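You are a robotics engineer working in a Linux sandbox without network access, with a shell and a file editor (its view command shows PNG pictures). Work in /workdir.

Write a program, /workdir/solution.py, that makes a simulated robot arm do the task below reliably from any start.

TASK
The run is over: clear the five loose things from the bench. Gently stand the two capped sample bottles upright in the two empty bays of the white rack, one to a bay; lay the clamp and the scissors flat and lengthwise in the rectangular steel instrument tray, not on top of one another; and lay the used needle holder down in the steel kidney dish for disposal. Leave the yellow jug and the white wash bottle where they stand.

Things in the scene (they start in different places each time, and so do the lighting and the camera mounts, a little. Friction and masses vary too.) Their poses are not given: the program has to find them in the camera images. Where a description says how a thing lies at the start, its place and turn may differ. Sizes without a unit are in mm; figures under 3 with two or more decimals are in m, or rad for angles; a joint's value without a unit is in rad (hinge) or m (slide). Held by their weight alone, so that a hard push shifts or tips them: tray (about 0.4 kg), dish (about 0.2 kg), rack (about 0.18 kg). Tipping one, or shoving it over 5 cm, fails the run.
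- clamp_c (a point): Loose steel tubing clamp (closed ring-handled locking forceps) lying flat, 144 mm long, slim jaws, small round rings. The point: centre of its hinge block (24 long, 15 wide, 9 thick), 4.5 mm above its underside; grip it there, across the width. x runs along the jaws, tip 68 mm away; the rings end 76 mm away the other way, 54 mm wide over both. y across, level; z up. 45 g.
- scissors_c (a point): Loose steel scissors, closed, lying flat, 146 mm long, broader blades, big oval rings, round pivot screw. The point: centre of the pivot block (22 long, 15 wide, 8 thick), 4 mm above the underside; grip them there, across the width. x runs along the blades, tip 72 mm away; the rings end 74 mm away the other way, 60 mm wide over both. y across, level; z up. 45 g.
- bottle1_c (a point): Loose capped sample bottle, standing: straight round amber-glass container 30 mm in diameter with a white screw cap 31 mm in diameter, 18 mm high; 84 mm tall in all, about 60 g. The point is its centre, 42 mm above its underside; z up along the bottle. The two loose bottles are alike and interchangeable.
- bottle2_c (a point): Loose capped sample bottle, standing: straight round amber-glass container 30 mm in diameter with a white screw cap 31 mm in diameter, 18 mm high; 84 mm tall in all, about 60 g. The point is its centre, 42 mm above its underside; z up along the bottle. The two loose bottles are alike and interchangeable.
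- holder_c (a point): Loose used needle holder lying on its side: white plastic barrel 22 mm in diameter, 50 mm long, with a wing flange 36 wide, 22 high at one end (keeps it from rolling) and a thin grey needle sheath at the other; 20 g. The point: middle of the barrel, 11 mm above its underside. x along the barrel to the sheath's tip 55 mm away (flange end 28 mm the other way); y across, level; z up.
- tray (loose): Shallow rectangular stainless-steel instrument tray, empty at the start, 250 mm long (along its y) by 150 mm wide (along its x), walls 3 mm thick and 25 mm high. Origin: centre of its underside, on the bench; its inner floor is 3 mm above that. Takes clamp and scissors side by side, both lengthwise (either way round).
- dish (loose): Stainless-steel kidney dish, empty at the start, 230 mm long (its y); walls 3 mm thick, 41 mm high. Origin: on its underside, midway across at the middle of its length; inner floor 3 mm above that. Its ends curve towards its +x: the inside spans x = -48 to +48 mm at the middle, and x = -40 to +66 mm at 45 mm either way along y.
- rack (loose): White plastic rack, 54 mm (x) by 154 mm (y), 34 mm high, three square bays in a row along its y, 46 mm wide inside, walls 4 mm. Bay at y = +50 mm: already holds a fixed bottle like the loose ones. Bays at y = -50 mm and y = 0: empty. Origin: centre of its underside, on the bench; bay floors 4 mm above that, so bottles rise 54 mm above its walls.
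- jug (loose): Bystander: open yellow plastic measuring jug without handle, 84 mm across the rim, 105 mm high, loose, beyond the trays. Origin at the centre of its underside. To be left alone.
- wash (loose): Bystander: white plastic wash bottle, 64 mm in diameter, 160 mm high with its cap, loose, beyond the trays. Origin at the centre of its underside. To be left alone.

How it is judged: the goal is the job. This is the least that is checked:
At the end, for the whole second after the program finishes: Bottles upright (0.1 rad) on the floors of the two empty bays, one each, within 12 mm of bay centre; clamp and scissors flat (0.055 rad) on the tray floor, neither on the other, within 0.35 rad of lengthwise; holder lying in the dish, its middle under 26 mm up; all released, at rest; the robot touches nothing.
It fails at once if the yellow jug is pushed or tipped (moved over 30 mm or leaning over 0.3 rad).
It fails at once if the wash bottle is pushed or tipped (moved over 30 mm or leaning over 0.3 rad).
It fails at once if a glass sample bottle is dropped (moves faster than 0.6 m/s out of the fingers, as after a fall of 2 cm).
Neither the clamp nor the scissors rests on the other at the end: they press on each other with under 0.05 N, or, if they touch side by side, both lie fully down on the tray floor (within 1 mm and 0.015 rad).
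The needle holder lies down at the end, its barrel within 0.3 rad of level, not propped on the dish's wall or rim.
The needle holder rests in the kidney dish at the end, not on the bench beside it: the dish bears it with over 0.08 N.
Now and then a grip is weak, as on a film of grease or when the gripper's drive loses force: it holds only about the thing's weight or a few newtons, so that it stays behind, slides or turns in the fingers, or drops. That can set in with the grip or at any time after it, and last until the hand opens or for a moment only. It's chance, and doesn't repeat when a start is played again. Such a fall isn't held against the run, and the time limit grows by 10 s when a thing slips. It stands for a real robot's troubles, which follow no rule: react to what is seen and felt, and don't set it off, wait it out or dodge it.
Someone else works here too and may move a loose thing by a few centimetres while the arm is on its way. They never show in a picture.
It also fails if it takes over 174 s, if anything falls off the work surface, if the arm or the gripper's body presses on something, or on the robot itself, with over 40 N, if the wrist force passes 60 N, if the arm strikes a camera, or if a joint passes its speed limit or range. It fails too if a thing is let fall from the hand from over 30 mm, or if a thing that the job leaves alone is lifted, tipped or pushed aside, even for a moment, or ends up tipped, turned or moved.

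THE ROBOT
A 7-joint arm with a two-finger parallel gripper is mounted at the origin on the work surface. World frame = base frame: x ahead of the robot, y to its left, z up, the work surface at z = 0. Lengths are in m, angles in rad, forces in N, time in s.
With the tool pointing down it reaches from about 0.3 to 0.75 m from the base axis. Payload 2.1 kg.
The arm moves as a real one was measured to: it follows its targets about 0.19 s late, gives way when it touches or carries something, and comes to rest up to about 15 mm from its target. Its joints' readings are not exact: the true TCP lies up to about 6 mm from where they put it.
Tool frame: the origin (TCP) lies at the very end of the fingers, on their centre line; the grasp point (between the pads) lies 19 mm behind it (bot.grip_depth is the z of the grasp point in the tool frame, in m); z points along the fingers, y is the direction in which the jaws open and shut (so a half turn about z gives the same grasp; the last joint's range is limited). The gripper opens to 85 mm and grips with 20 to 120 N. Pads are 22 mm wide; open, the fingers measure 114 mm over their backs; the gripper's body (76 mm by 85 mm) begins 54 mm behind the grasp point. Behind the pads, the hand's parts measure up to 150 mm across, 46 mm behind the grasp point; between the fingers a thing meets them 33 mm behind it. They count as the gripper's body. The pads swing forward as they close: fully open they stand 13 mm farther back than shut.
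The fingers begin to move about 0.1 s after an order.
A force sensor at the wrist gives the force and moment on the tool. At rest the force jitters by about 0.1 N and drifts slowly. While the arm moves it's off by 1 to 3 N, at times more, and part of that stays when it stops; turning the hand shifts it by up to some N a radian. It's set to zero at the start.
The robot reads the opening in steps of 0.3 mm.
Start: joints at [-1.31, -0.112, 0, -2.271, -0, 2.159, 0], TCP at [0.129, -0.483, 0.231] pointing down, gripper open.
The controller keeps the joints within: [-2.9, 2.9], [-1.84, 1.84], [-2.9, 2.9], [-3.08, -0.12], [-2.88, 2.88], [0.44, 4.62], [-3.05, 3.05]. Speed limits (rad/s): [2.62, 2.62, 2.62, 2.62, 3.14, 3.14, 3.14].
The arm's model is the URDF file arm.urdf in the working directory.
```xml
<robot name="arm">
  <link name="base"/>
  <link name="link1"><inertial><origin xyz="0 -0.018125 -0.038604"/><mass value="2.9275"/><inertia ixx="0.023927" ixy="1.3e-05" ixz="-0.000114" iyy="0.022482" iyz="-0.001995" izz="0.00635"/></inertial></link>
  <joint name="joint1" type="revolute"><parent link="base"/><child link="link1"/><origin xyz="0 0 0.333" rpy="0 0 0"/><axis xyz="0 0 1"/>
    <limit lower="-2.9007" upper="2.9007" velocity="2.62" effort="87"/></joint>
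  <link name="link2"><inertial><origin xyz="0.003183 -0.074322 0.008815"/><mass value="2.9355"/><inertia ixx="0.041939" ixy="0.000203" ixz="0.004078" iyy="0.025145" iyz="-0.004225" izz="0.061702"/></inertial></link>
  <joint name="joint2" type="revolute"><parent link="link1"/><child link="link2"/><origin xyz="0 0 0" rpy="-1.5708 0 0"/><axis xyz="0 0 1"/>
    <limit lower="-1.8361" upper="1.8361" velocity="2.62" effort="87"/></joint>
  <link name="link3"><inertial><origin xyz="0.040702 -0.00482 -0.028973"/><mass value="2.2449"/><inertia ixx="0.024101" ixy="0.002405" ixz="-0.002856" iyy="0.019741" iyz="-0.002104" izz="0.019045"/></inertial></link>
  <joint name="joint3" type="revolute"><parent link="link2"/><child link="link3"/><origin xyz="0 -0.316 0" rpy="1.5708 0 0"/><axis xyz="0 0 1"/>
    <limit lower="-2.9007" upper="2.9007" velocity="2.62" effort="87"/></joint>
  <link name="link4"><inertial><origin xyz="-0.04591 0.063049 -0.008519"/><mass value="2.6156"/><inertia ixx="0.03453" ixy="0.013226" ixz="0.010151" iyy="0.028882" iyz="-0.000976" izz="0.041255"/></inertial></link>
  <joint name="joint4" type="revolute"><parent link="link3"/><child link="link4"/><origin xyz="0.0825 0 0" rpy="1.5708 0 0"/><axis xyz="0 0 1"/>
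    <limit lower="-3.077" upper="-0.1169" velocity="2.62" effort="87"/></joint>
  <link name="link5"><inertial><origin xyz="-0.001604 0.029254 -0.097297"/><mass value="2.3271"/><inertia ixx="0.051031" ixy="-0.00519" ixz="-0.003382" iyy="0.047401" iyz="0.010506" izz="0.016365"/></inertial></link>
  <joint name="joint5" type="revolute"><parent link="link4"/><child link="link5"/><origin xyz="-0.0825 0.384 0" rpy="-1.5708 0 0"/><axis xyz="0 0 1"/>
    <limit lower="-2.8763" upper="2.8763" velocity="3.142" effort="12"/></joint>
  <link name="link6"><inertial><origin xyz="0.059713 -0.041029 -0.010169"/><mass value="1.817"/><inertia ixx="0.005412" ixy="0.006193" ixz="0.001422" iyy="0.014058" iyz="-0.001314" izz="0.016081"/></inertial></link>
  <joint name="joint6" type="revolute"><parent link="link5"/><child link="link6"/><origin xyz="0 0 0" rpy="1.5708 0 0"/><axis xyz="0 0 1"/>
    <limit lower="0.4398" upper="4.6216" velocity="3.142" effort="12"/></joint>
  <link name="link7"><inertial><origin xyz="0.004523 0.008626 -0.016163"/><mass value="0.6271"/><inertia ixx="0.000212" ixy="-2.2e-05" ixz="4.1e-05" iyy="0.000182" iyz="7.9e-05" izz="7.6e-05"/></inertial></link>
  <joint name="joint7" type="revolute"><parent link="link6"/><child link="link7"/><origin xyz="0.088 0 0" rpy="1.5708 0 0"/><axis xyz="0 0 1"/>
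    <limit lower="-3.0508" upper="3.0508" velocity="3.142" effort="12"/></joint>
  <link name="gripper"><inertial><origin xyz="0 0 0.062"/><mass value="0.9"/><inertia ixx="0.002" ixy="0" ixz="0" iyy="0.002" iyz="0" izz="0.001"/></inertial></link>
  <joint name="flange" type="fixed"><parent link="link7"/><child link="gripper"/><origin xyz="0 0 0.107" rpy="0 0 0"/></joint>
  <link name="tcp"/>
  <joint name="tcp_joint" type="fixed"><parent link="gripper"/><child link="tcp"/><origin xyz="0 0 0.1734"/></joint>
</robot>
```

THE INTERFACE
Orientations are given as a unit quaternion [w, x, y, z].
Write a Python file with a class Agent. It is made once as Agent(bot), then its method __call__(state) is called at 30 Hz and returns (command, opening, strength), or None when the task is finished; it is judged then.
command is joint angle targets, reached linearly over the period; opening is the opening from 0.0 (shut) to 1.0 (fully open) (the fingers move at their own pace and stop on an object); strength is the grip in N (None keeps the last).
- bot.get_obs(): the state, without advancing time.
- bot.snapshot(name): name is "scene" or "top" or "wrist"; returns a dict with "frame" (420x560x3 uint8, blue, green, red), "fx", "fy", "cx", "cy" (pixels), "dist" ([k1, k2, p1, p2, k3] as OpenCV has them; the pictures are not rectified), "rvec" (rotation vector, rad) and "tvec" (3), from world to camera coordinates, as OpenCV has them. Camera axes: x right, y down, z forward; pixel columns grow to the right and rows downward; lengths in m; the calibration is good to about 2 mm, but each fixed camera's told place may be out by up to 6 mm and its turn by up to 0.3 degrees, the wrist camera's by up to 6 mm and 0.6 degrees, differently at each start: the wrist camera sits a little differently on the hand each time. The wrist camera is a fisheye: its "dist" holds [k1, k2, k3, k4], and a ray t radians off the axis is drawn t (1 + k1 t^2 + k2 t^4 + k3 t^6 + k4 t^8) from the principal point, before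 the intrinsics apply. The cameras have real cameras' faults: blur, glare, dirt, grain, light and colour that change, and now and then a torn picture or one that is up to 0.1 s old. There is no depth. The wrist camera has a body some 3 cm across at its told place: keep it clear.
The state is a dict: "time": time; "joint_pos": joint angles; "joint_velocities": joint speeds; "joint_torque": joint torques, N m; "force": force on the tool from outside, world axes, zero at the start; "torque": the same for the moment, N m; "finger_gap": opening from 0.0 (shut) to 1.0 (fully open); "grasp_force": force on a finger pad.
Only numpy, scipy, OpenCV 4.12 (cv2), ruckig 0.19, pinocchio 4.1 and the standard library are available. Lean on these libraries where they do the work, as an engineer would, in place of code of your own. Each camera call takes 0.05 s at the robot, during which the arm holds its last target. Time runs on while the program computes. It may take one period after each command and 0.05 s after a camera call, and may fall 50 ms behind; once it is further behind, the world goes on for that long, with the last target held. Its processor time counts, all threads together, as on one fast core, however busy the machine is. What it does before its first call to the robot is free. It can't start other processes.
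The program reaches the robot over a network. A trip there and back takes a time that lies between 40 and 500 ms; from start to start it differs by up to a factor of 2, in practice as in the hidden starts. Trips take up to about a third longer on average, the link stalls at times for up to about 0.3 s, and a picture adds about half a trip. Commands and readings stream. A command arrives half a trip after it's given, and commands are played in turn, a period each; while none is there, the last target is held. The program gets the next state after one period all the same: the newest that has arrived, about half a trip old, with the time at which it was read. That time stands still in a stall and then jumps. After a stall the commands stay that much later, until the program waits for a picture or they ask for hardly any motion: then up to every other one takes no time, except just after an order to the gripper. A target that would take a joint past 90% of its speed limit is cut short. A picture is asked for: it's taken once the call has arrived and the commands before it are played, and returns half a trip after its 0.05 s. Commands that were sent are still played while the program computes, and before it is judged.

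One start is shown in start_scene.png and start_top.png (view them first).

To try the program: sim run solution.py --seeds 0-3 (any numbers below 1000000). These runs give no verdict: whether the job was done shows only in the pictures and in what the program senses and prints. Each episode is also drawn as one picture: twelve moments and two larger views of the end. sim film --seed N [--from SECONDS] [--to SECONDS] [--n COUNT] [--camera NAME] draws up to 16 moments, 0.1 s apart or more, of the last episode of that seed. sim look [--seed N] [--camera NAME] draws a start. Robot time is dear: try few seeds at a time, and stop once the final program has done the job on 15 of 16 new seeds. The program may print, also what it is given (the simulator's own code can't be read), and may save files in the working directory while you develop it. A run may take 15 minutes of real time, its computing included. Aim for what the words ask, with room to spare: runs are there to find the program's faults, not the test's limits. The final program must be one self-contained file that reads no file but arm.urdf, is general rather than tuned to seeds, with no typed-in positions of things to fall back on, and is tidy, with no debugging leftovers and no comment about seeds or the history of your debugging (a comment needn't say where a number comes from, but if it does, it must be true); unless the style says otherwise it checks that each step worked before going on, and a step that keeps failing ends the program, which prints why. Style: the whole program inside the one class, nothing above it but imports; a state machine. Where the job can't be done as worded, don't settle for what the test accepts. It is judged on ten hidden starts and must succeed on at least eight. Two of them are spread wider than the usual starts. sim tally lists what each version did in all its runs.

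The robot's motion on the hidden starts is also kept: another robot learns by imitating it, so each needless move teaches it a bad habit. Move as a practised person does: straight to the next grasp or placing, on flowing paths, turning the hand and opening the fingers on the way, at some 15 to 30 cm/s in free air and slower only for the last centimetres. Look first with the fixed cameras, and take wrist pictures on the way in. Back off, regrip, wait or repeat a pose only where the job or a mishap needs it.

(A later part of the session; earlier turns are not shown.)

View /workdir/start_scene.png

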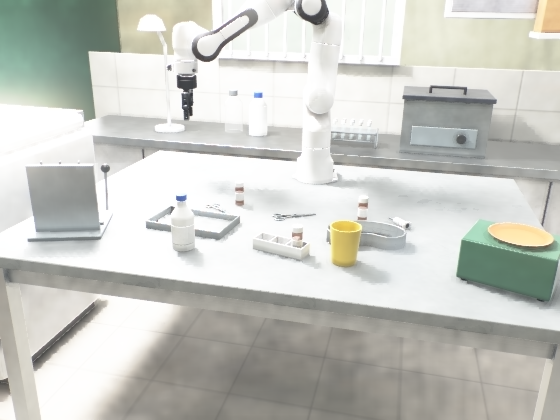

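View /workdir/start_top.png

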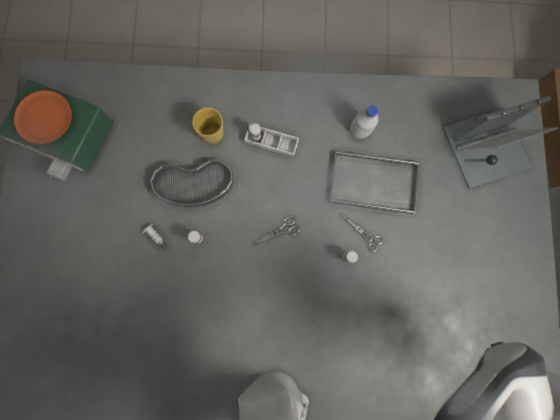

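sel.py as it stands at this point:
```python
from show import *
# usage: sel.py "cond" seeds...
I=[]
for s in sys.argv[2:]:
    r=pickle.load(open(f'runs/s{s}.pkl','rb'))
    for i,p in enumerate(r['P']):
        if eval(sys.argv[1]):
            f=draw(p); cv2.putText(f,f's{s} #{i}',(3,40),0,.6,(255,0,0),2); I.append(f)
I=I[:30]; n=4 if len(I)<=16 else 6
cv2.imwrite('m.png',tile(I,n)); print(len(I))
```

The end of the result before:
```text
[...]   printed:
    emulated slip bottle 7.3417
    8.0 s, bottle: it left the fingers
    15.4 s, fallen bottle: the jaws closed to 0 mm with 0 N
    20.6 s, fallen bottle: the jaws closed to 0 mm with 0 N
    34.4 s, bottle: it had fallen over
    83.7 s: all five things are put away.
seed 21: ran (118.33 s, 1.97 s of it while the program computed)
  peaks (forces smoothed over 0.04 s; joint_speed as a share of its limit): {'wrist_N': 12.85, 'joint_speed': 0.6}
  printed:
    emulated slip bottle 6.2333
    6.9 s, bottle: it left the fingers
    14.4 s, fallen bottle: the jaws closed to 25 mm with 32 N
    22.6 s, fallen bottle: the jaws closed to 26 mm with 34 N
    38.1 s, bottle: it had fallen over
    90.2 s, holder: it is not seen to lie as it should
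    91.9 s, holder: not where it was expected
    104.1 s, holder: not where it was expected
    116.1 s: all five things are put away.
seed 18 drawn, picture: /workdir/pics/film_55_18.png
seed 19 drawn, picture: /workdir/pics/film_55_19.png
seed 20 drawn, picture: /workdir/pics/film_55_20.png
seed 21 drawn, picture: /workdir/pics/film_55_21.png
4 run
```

```bash
cd /workdir; python sel.py "p['state'] not in('survey','end') and {'18':41<p['t']<54 or p['t']<10,'19':p['t']<22 and p['state']=='sight','20':6<p['t']<25,'21':7<p['t']<26 or p['t']>87}[s]" 18 19 20 21
```

View /workdir/m.png

```bash
cd /workdir; sim film --seed 18 --from 9 --to 26 --n 16 --camera scene;  python sel.py "p['t']>103 and p['state']!='end'" 21 >/dev/null; cp m.png m1.png; python sel.py "p['state'] not in('survey','end') and {'18':41<p['t']<54 or p['t']<10,'19':p['t']<22 and p['state']=='sight','20':6<p['t']<25,'21':7<p['t']<26 or p['t']>87}[s]" 18 19 20 21
```

```text
30
```

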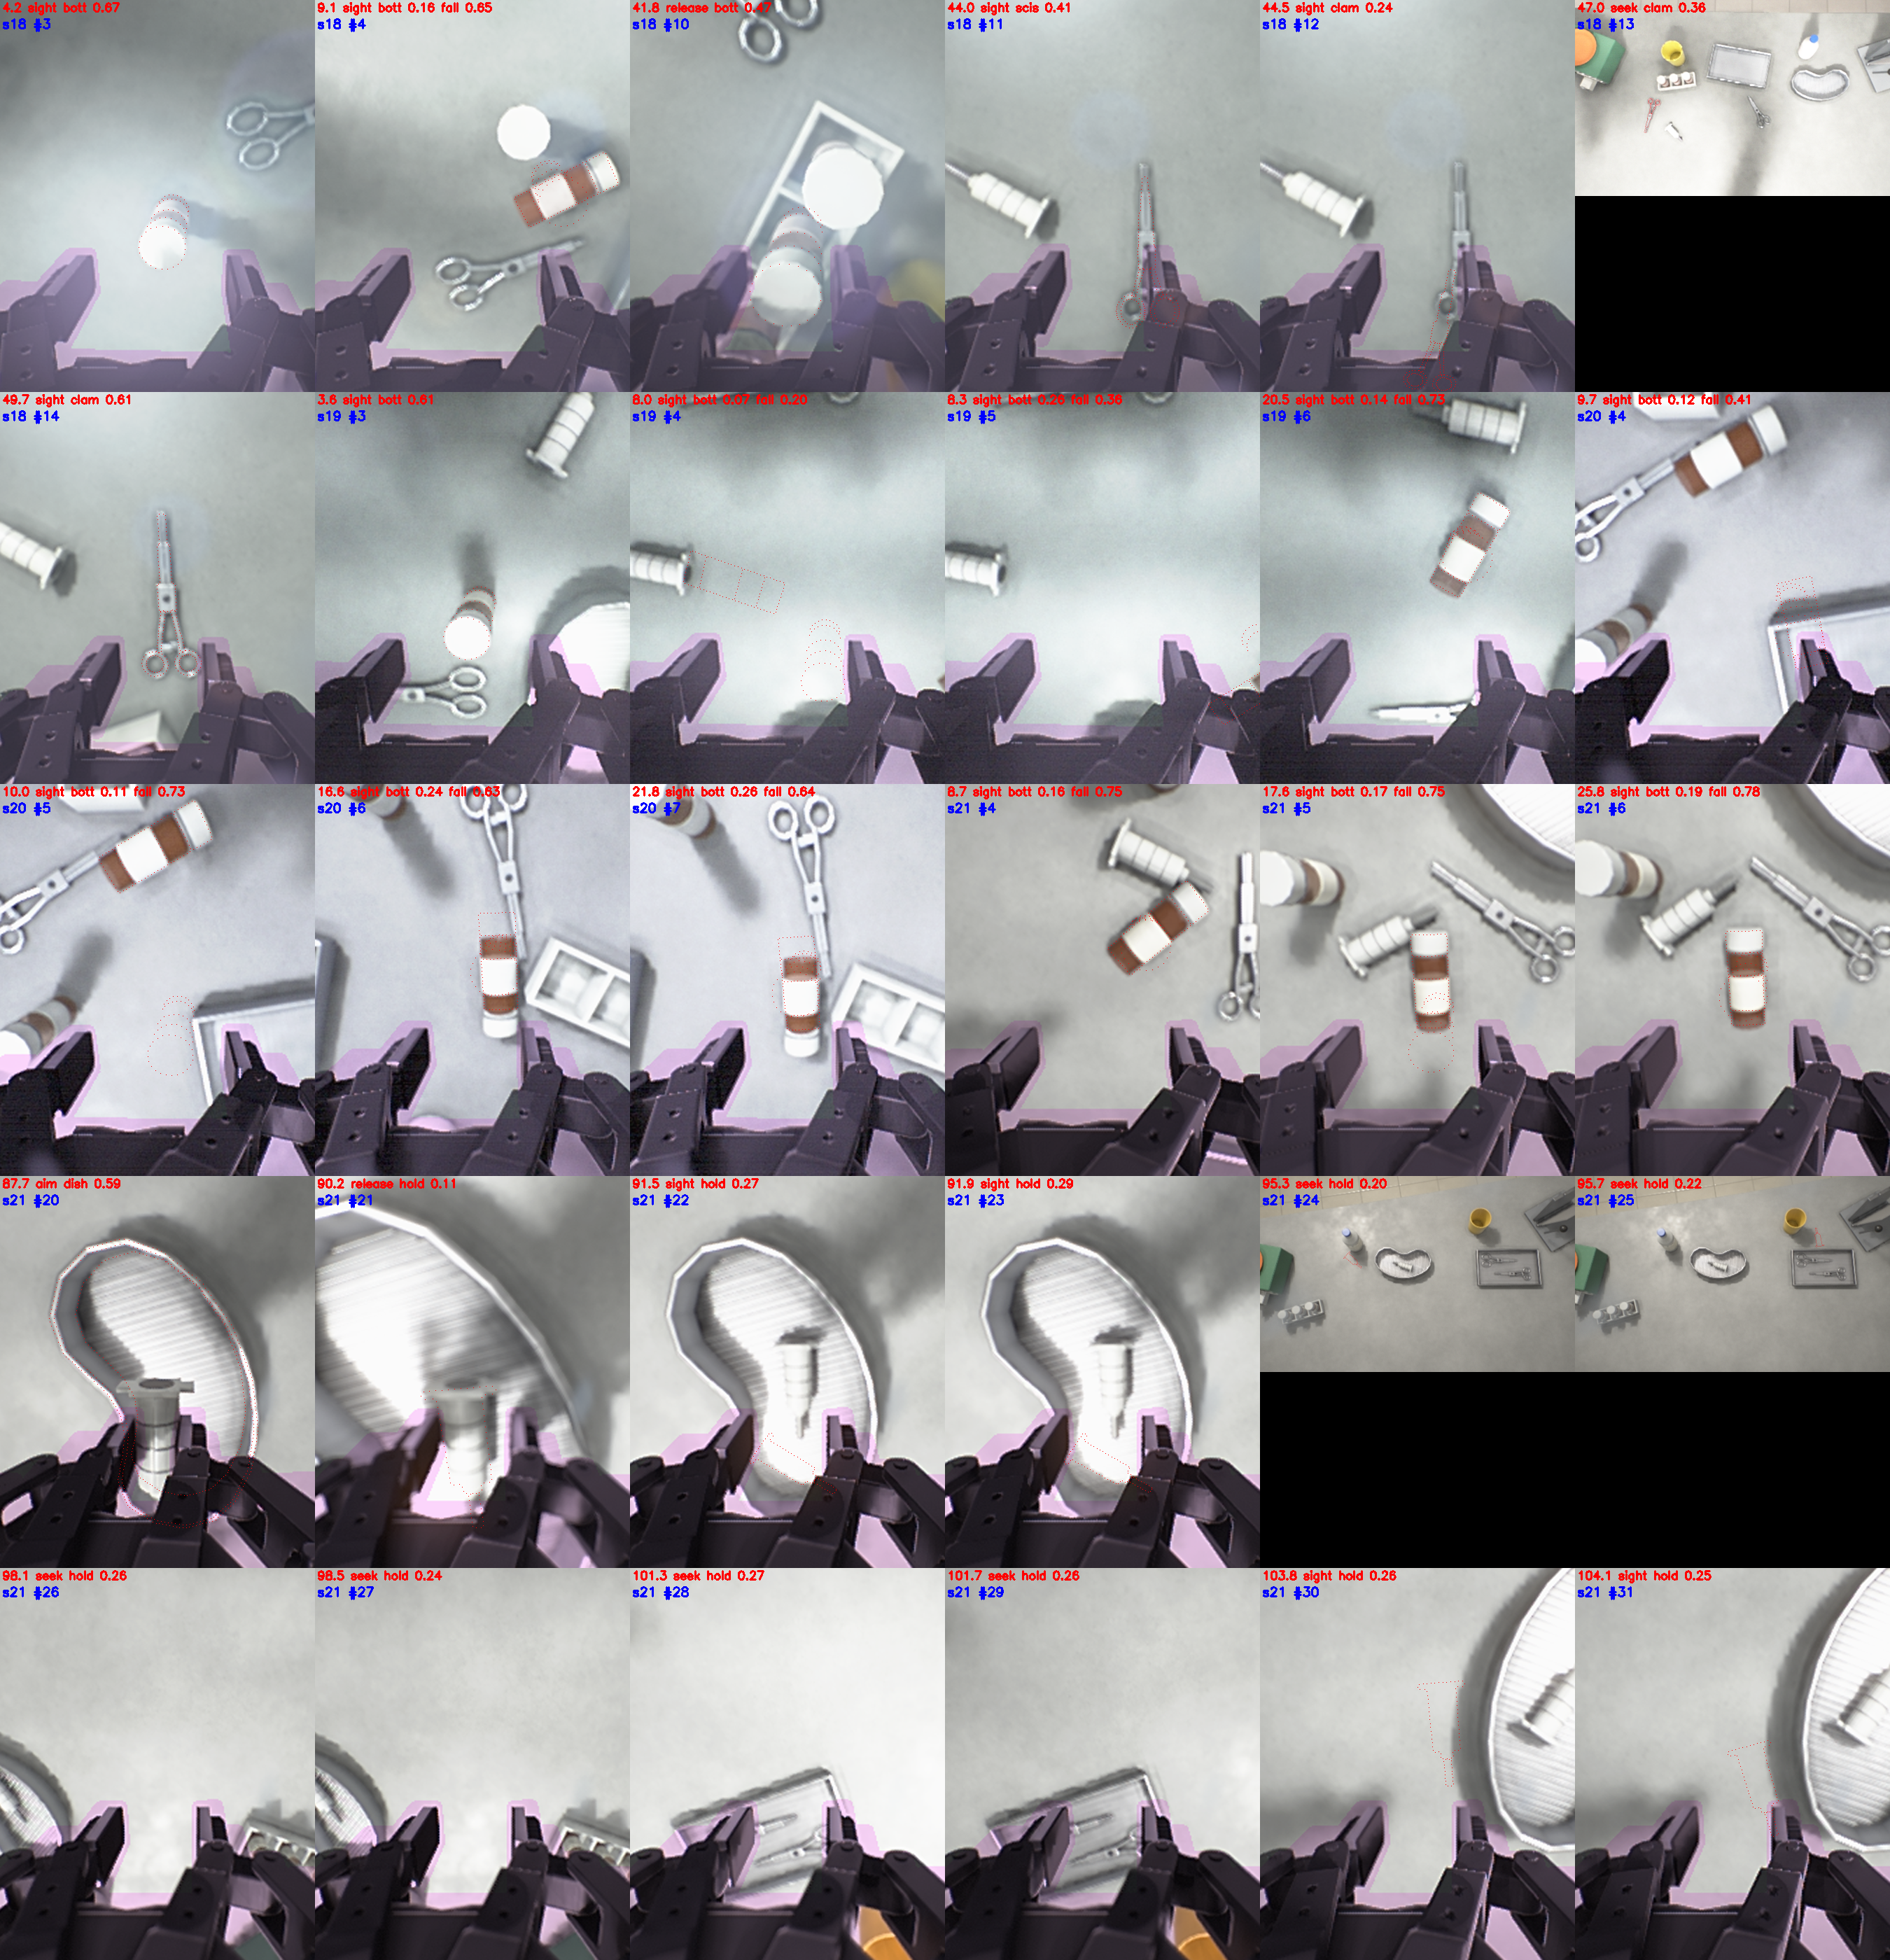

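```text
picture: /workdir/pics/part_0_18.png
30
```

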